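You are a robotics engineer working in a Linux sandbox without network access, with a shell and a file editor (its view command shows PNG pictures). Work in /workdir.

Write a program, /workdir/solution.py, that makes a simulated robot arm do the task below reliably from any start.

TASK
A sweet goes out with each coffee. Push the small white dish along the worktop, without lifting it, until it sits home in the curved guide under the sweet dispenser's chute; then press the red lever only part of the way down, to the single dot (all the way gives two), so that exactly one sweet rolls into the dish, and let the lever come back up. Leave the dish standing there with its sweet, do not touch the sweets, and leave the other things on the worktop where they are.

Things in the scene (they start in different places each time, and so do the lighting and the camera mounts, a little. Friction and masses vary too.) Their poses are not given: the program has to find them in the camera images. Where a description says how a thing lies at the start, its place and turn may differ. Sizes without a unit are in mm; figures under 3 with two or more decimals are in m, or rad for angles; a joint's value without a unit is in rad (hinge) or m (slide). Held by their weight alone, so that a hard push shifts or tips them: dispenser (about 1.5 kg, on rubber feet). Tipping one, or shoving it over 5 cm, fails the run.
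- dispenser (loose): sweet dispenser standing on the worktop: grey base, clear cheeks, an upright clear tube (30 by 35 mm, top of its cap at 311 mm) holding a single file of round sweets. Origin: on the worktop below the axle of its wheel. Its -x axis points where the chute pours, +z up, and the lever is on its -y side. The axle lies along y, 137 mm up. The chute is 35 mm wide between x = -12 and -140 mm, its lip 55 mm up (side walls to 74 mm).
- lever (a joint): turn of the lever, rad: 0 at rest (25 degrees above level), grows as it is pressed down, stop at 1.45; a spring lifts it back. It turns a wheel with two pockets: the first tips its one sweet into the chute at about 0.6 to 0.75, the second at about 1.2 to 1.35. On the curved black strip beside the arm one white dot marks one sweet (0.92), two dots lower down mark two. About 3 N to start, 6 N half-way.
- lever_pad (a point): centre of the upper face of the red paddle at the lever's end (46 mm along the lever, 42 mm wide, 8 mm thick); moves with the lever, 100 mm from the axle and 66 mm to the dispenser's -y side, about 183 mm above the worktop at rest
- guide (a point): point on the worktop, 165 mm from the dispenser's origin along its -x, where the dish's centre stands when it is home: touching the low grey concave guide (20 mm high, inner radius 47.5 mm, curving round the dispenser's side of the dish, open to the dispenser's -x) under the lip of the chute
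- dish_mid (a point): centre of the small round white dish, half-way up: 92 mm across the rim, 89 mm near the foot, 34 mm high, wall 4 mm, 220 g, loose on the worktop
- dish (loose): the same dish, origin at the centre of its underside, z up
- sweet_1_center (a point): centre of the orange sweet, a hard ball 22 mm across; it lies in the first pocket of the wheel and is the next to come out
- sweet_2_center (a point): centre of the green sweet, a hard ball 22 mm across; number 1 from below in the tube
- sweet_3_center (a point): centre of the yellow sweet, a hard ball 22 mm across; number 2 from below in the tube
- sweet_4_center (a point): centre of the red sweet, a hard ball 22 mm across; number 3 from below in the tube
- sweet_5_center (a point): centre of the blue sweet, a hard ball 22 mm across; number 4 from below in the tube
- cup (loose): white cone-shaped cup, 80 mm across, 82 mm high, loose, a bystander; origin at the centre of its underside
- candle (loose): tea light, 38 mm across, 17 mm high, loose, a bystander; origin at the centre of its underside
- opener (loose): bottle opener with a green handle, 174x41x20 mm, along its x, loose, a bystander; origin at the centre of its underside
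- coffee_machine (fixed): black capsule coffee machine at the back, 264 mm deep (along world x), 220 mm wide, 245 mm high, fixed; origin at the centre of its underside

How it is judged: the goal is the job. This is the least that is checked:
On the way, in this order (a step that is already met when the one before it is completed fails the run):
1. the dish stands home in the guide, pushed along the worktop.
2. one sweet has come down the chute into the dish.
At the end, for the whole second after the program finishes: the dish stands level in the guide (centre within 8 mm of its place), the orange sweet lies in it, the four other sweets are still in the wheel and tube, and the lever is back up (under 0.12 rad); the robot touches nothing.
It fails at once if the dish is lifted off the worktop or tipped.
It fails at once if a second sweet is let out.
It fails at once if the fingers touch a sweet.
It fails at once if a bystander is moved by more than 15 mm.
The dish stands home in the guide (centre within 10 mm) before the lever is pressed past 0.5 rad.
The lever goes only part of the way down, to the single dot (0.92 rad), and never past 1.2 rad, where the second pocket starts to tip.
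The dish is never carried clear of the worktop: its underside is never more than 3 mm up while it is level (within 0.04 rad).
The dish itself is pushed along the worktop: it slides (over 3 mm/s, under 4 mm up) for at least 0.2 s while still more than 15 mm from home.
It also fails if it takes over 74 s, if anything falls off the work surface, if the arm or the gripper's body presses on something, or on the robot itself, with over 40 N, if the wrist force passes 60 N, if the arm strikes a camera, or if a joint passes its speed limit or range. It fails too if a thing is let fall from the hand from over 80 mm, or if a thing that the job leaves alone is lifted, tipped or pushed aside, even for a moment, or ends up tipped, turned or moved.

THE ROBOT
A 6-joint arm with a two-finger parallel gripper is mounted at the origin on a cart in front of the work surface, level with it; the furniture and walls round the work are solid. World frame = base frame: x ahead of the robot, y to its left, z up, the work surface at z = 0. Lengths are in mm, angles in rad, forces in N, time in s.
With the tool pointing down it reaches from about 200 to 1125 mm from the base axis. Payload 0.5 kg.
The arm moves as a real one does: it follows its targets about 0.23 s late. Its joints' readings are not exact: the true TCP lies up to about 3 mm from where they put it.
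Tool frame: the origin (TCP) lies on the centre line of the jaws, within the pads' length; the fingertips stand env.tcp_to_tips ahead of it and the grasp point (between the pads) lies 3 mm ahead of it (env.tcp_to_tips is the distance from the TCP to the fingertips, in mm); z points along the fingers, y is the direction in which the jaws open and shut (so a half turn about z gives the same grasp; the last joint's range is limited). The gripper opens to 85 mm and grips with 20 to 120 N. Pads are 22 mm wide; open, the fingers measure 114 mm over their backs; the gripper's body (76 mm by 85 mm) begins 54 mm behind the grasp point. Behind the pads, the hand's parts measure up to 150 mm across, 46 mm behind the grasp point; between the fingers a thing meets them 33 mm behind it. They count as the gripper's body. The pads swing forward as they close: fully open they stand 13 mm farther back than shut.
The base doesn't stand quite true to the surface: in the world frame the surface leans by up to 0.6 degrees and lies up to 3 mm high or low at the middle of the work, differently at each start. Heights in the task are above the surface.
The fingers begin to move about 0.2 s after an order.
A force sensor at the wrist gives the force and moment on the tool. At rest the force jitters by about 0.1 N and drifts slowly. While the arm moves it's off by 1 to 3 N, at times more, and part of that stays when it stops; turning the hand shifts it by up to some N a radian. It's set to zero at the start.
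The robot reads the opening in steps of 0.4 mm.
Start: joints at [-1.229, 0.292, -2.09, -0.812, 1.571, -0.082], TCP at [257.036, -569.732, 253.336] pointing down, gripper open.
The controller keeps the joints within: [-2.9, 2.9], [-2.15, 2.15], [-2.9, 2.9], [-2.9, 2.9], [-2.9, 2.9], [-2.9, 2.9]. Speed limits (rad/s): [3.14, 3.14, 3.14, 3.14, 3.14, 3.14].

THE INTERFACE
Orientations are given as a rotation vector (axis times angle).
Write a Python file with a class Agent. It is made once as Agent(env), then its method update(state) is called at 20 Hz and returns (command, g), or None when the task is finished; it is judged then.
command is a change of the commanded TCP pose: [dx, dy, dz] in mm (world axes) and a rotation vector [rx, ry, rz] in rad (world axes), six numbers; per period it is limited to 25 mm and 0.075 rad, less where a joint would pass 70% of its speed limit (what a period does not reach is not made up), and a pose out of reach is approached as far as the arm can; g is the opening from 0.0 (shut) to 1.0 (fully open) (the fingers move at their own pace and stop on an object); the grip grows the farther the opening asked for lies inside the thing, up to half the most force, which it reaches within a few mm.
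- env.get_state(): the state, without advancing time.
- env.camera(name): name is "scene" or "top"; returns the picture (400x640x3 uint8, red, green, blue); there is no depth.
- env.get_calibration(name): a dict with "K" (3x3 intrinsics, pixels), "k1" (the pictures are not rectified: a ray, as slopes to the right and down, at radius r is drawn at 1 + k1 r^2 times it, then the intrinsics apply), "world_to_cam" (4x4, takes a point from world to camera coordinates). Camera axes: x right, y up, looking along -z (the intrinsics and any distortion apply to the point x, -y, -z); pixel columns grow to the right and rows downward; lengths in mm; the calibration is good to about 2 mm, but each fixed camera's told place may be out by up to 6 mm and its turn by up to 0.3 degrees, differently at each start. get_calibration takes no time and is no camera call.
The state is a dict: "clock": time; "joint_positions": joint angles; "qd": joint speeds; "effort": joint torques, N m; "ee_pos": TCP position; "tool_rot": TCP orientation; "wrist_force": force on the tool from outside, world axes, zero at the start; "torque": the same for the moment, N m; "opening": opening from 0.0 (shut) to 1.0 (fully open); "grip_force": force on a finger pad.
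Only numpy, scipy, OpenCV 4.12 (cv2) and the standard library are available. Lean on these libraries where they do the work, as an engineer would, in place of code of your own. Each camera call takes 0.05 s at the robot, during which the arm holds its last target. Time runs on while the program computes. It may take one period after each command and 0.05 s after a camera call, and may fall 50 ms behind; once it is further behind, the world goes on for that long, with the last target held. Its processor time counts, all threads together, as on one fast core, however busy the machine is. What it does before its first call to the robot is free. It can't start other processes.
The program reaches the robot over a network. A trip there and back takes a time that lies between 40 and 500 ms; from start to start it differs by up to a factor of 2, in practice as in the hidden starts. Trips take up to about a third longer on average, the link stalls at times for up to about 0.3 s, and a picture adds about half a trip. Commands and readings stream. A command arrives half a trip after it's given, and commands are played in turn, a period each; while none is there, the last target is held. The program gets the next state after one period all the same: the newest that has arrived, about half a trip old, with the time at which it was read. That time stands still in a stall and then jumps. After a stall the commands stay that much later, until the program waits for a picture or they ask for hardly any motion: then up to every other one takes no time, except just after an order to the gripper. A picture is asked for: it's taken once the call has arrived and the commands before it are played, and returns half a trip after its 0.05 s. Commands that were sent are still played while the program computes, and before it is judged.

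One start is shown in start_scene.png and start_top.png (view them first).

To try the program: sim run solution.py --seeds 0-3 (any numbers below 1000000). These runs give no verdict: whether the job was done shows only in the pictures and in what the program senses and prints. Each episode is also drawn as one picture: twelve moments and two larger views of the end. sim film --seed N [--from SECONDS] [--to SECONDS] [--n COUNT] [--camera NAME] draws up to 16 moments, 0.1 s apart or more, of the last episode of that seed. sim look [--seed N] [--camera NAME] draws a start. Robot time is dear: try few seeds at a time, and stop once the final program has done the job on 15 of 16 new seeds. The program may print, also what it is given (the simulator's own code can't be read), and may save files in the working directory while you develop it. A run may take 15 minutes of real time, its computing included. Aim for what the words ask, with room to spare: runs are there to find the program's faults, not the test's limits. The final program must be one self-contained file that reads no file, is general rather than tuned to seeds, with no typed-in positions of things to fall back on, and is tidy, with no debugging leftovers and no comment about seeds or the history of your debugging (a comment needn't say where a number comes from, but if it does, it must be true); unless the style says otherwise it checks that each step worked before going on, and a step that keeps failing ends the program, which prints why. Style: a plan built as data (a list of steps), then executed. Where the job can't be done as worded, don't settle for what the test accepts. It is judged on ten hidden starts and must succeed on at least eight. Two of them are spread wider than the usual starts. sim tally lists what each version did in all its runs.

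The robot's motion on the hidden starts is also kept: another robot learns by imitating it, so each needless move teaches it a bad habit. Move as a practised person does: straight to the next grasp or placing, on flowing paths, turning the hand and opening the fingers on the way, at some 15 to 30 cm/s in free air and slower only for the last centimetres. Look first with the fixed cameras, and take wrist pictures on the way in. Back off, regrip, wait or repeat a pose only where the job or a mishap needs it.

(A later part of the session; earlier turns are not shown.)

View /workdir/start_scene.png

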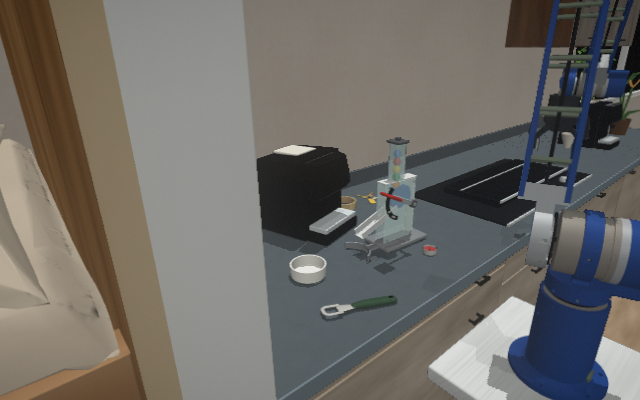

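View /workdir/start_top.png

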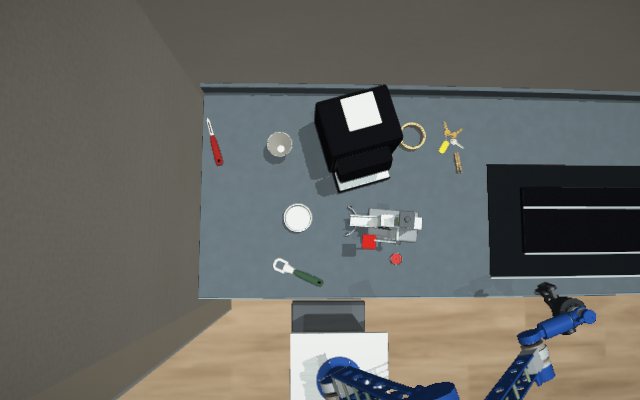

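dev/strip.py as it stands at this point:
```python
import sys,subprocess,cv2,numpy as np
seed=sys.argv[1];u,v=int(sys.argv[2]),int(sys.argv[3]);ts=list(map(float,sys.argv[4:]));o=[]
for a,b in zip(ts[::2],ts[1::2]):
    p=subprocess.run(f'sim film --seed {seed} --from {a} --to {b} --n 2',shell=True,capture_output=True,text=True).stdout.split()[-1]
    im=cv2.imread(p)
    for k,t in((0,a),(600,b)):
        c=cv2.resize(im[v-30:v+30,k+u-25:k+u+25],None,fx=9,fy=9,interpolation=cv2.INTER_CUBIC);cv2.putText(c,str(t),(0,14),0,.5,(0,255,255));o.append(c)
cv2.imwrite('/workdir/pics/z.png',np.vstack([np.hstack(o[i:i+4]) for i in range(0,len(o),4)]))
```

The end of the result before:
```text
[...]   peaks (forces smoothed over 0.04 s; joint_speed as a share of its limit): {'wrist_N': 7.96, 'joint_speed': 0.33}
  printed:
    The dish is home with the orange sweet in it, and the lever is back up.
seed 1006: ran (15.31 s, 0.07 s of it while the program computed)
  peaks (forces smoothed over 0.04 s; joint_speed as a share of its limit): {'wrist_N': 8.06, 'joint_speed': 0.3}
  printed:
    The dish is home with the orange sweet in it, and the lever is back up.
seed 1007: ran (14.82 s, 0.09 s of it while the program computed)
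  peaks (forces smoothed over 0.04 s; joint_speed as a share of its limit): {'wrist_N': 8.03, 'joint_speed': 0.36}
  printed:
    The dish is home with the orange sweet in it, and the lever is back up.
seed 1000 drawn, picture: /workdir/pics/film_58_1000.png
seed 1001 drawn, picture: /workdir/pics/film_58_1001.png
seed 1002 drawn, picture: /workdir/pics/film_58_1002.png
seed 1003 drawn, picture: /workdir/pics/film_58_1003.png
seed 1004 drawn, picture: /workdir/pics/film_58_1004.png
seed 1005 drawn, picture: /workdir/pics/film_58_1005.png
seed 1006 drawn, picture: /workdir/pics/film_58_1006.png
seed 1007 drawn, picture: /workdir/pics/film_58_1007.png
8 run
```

```bash
cd /workdir; cat > dev/verify.py <<'E'
import sys,subprocess,cv2,numpy as np,glob,os
o=[]
for s in range(int(sys.argv[1]),int(sys.argv[2])+1):
    f=max(glob.glob(f'/workdir/pics/film_*_{s}.png'),key=os.path.getmtime);im=cv2.imread(f);sc=im[675:,600:]
    p=subprocess.run(f'sim film --seed {s} --from 0 --to 99 --n 2 --camera top',shell=True,capture_output=True,text=True).stdout.split()[-1]
    t=cv2.imread(p);a,b=t[:,:600],t[:,600:]
    top=cv2.resize(b[130:340,160:440],(480,360),interpolation=cv2.INTER_CUBIC);d=cv2.resize(cv2.absdiff(a,b)[130:340,160:440],(240,180))
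    top[:180//2,:240//2]=top[:90,:120]
    c=cv2.resize(sc[150:310,240:440],(480,384),interpolation=cv2.INTER_CUBIC)
    dd=cv2.resize(np.minimum(cv2.absdiff(a,b)[130:340,160:440].astype(int)*2,255).astype(np.uint8),(480,360))
    t=np.vstack([c,dd]);cv2.putText(t,str(s),(0,14),0,.5,(0,255,255));o.append(t)
cv2.imwrite('/workdir/pics/z.png',np.vstack([np.hstack(o[i:i+4]) for i in range(0,len(o),4)]))
E
python3 dev/verify.py 1000 1007
```

View /workdir/pics/z.png

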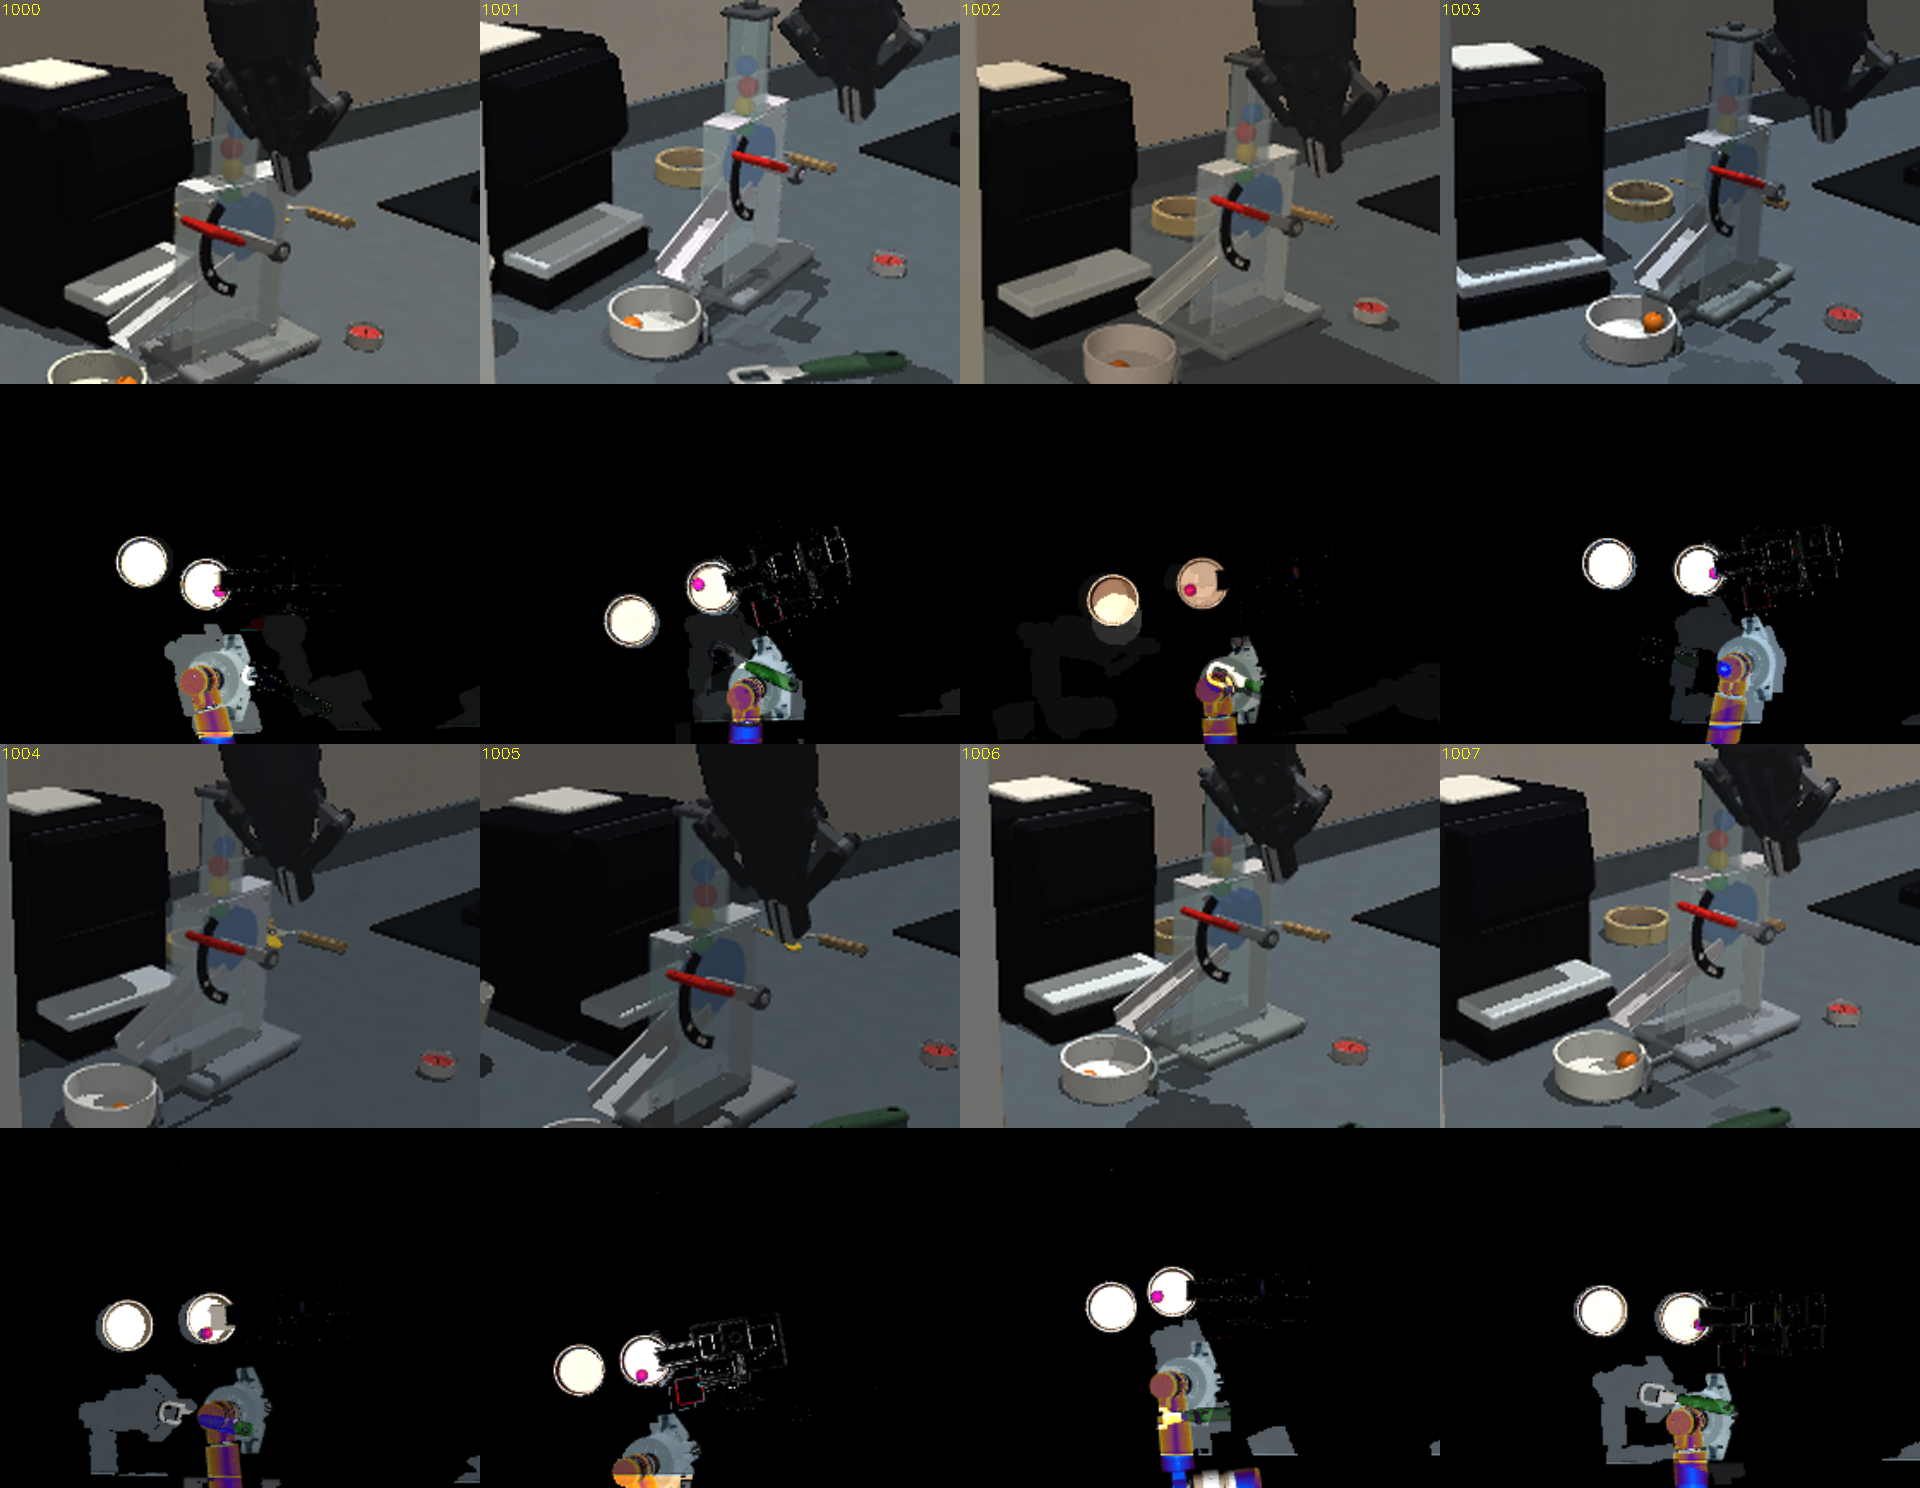

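```bash
cd /workdir; sim run solution.py --seeds 1008-1015 | grep -v -e drawn -e printed; python3 dev/verify.py 1008 1015
```

View /workdir/pics/z.png

```text
seed 1008: ran (15.29 s, 0.16 s of it while the program computed)
  peaks (forces smoothed over 0.04 s; joint_speed as a share of its limit): {'wrist_N': 7.69, 'joint_speed': 0.32}
    The dish is home with the orange sweet in it, and the lever is back up.
seed 1009: ran (14.87 s, 0.14 s of it while the program computed)
  peaks (forces smoothed over 0.04 s; joint_speed as a share of its limit): {'wrist_N': 8.47, 'joint_speed': 0.28}
    The dish is home with the orange sweet in it, and the lever is back up.
seed 1010: ran (16.46 s, 0.11 s of it while the program computed)
  peaks (forces smoothed over 0.04 s; joint_speed as a share of its limit): {'wrist_N': 8.05, 'joint_speed': 0.32}
    The dish is home with the orange sweet in it, and the lever is back up.
seed 1011: ran (17.71 s, 0.16 s of it while the program computed)
  peaks (forces smoothed over 0.04 s; joint_speed as a share of its limit): {'wrist_N': 8.68, 'joint_speed': 0.26}
    The dish is home with the orange sweet in it, and the lever is back up.
seed 1012: ran (14.35 s, 0.09 s of it while the program computed)
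  peaks (forces smoothed over 0.04 s; joint_speed as a share of its limit): {'wrist_N': 8.09, 'joint_speed': 0.34}
    The dish is home with the orange sweet in it, and the lever is back up.
seed 1013: ran (14.12 s, 0.05 s of it while the program computed)
  peaks (forces smoothed over 0.04 s; joint_speed as a share of its limit): {'wrist_N': 8.57, 'joint_speed': 0.35}
    The dish is home with the orange sweet in it, and the lever is back up.
seed 1014: ran (15.64 s, 0.14 s of it while the program computed)
  peaks (forces smoothed over 0.04 s; joint_speed as a share of its limit): {'wrist_N': 9.69, 'joint_speed': 0.32}
    The dish is home with the orange sweet in it, and the lever is back up.
seed 1015: ran (14.9 s, 0.13 s of it while the program computed)
  peaks (forces smoothed over 0.04 s; joint_speed as a share of its limit): {'wrist_N': 8.57, 'joint_speed': 0.37}
    The dish is home with the orange sweet in it, and the lever is back up.
8 run
```

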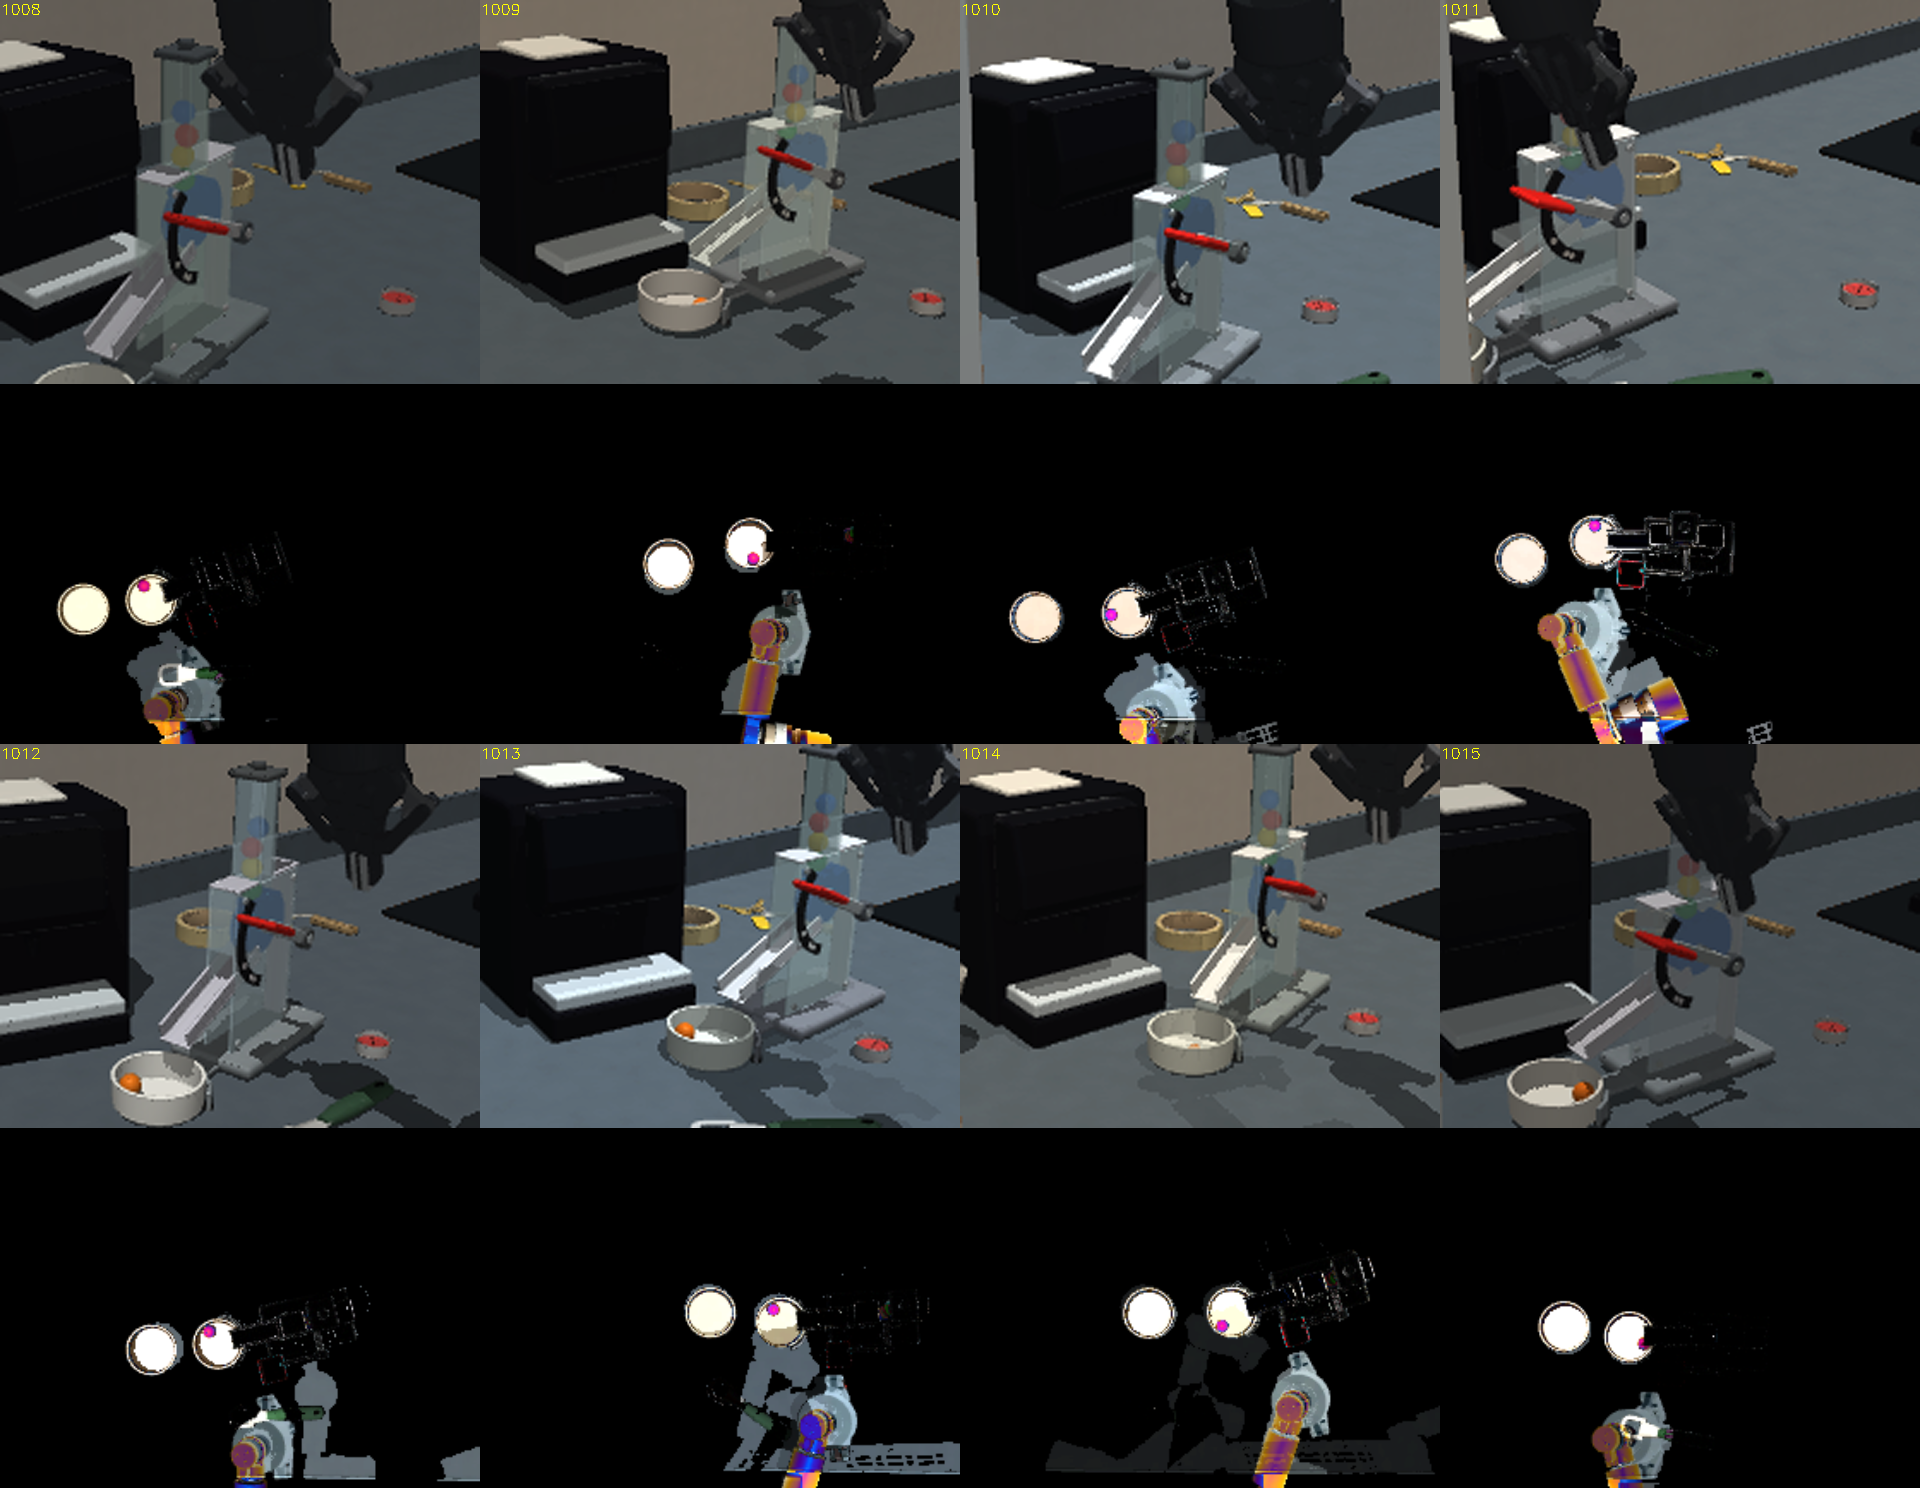

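```bash
cd /workdir; p=$(sim film --seed 1011 --from 0 --to 99 --n 2 --camera top | awk '{print $NF}'); python3 - <<E
import cv2,numpy as np
t=cv2.imread("$p");a,b=t[:,:600],t[:,600:]
r=lambda im:cv2.resize(im[195:255,225:335],None,fx=8,fy=8,interpolation=cv2.INTER_CUBIC)
cv2.imwrite('pics/z.png',np.vstack([r(a),r(b)]))
for n,(y0,y1,x0,x1) in dict(chute=(214,228,270,290),rear=(208,228,305,325),pad=(228,245,262,280)).items():
    A=cv2.resize(a[y0:y1,x0:x1],None,fx=8,fy=8,interpolation=cv2.INTER_CUBIC);B=cv2.resize(b[y0-3:y1+3,x0-3:x1+3],None,fx=8,fy=8,interpolation=cv2.INTER_CUBIC)
    print(n,(np.array(cv2.minMaxLoc(cv2.matchTemplate(B,A,cv2.TM_CCOEFF_NORMED))[3])-24)/8)
E
sim tally | tail -8; grep -n -i -E "seed|debug|open\(" solution.py
```

View /workdir/pics/z.png

```text
chute [0.25  0.375]
rear [0.25  0.125]
pad [0.375 0.625]
version 8, dev/logged.py: 2 runs, on seeds 11-12; peak wrist force 9 N, highest fall 69 mm, largest shift of a thing to be left alone 0 mm
version 9, dev/logged.py: 2 runs, on seeds 11-12; peak wrist force 8 N, highest fall 70 mm, largest shift of a thing to be left alone 0 mm
version 10, dev/logged.py: 2 runs, on seeds 7,12; peak wrist force 8 N, highest fall 44 mm, largest shift of a thing to be left alone 0 mm
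version 11, dev/logged.py: 3 runs, on seeds 9,16,19; peak wrist force 8 N, highest fall 81 mm, largest shift of a thing to be left alone 0 mm
version 12, dev/logged.py: 1 runs, on seeds 1; peak wrist force 9 N, highest fall 51 mm, largest shift of a thing to be left alone 0 mm
version 13, dev/logged.py: 1 runs, on seeds 12; peak wrist force 9 N, highest fall 85 mm, largest shift of a thing to be left alone 0 mm
version 14, dev/logged.py: 1 runs, on seeds 1; peak wrist force 9 N, highest fall 80 mm, largest shift of a thing to be left alone 0 mm
version 15, solution.py as it stands: 16 runs, on seeds 1000-1015; peak wrist force 10 N, highest fall 94 mm, largest shift of a thing to be left alone 0 mm
```

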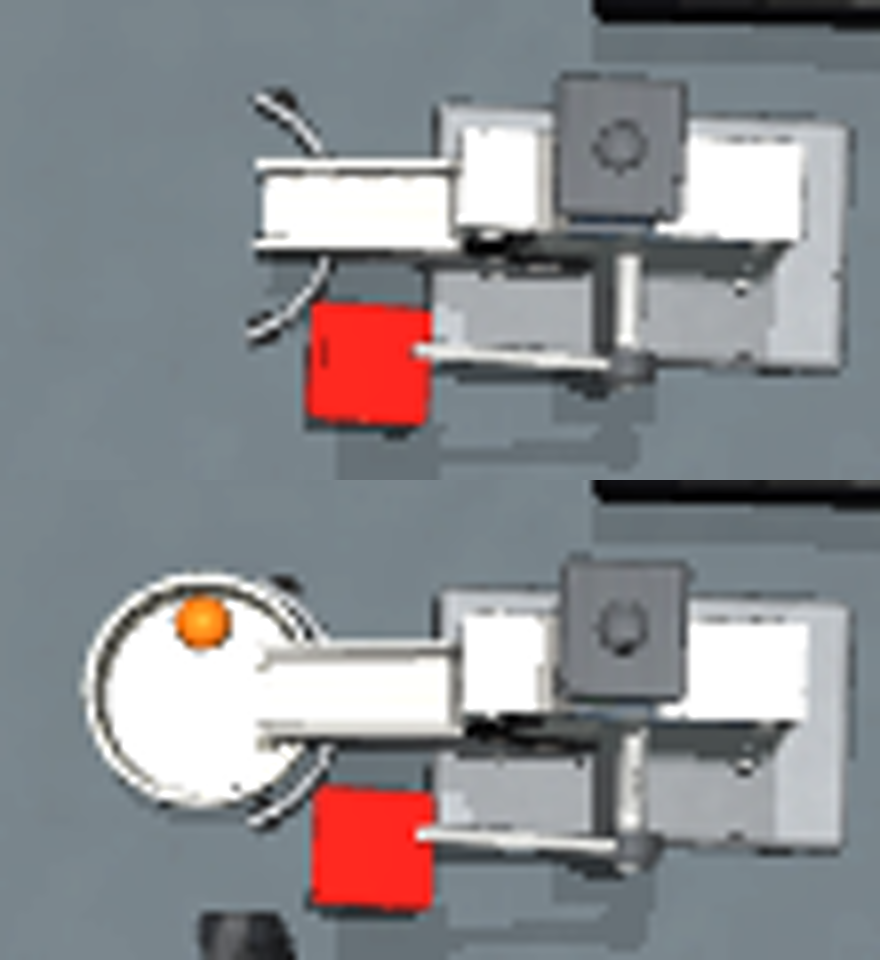

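```bash
cd /workdir; sim tally; sim film --seed 1003 --from 9.8 --to 11.3 --n 2 >/dev/null; sim tally --help
```

```text
versions 1-3: 28 runs
version 4, dev/logged.py: 4 runs, on seeds 9,11-12,19; peak wrist force 11 N, highest fall 76 mm, largest shift of a thing to be left alone 4 mm
version 5, dev/logged.py: 2 runs, on seeds 11,19; peak wrist force 8 N, highest fall 36 mm, largest shift of a thing to be left alone 0 mm
version 6, dev/logged.py: 2 runs, on seeds 11,19; peak wrist force 8 N, highest fall 40 mm, largest shift of a thing to be left alone 0 mm
version 7, dev/logged.py: 2 runs, on seeds 11,19; peak wrist force 7 N, highest fall 52 mm, largest shift of a thing to be left alone 0 mm
version 8, dev/logged.py: 2 runs, on seeds 11-12; peak wrist force 9 N, highest fall 69 mm, largest shift of a thing to be left alone 0 mm
version 9, dev/logged.py: 2 runs, on seeds 11-12; peak wrist force 8 N, highest fall 70 mm, largest shift of a thing to be left alone 0 mm
version 10, dev/logged.py: 2 runs, on seeds 7,12; peak wrist force 8 N, highest fall 44 mm, largest shift of a thing to be left alone 0 mm
version 11, dev/logged.py: 3 runs, on seeds 9,16,19; peak wrist force 8 N, highest fall 81 mm, largest shift of a thing to be left alone 0 mm
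version 12, dev/logged.py: 1 runs, on seeds 1; peak wrist force 9 N, highest fall 51 mm, largest shift of a thing to be left alone 0 mm
version 13, dev/logged.py: 1 runs, on seeds 12; peak wrist force 9 N, highest fall 85 mm, largest shift of a thing to be left alone 0 mm
version 14, dev/logged.py: 1 runs, on seeds 1; peak wrist force 9 N, highest fall 80 mm, largest shift of a thing to be left alone 0 mm
version 15, solution.py as it stands: 16 runs, on seeds 1000-1015; peak wrist force 10 N, highest fall 94 mm, largest shift of a thing to be left alone 0 mm
usage: sim tally [-h] [program]

positional arguments:
  program

options:
  -h, --help  show this help message and exit
```

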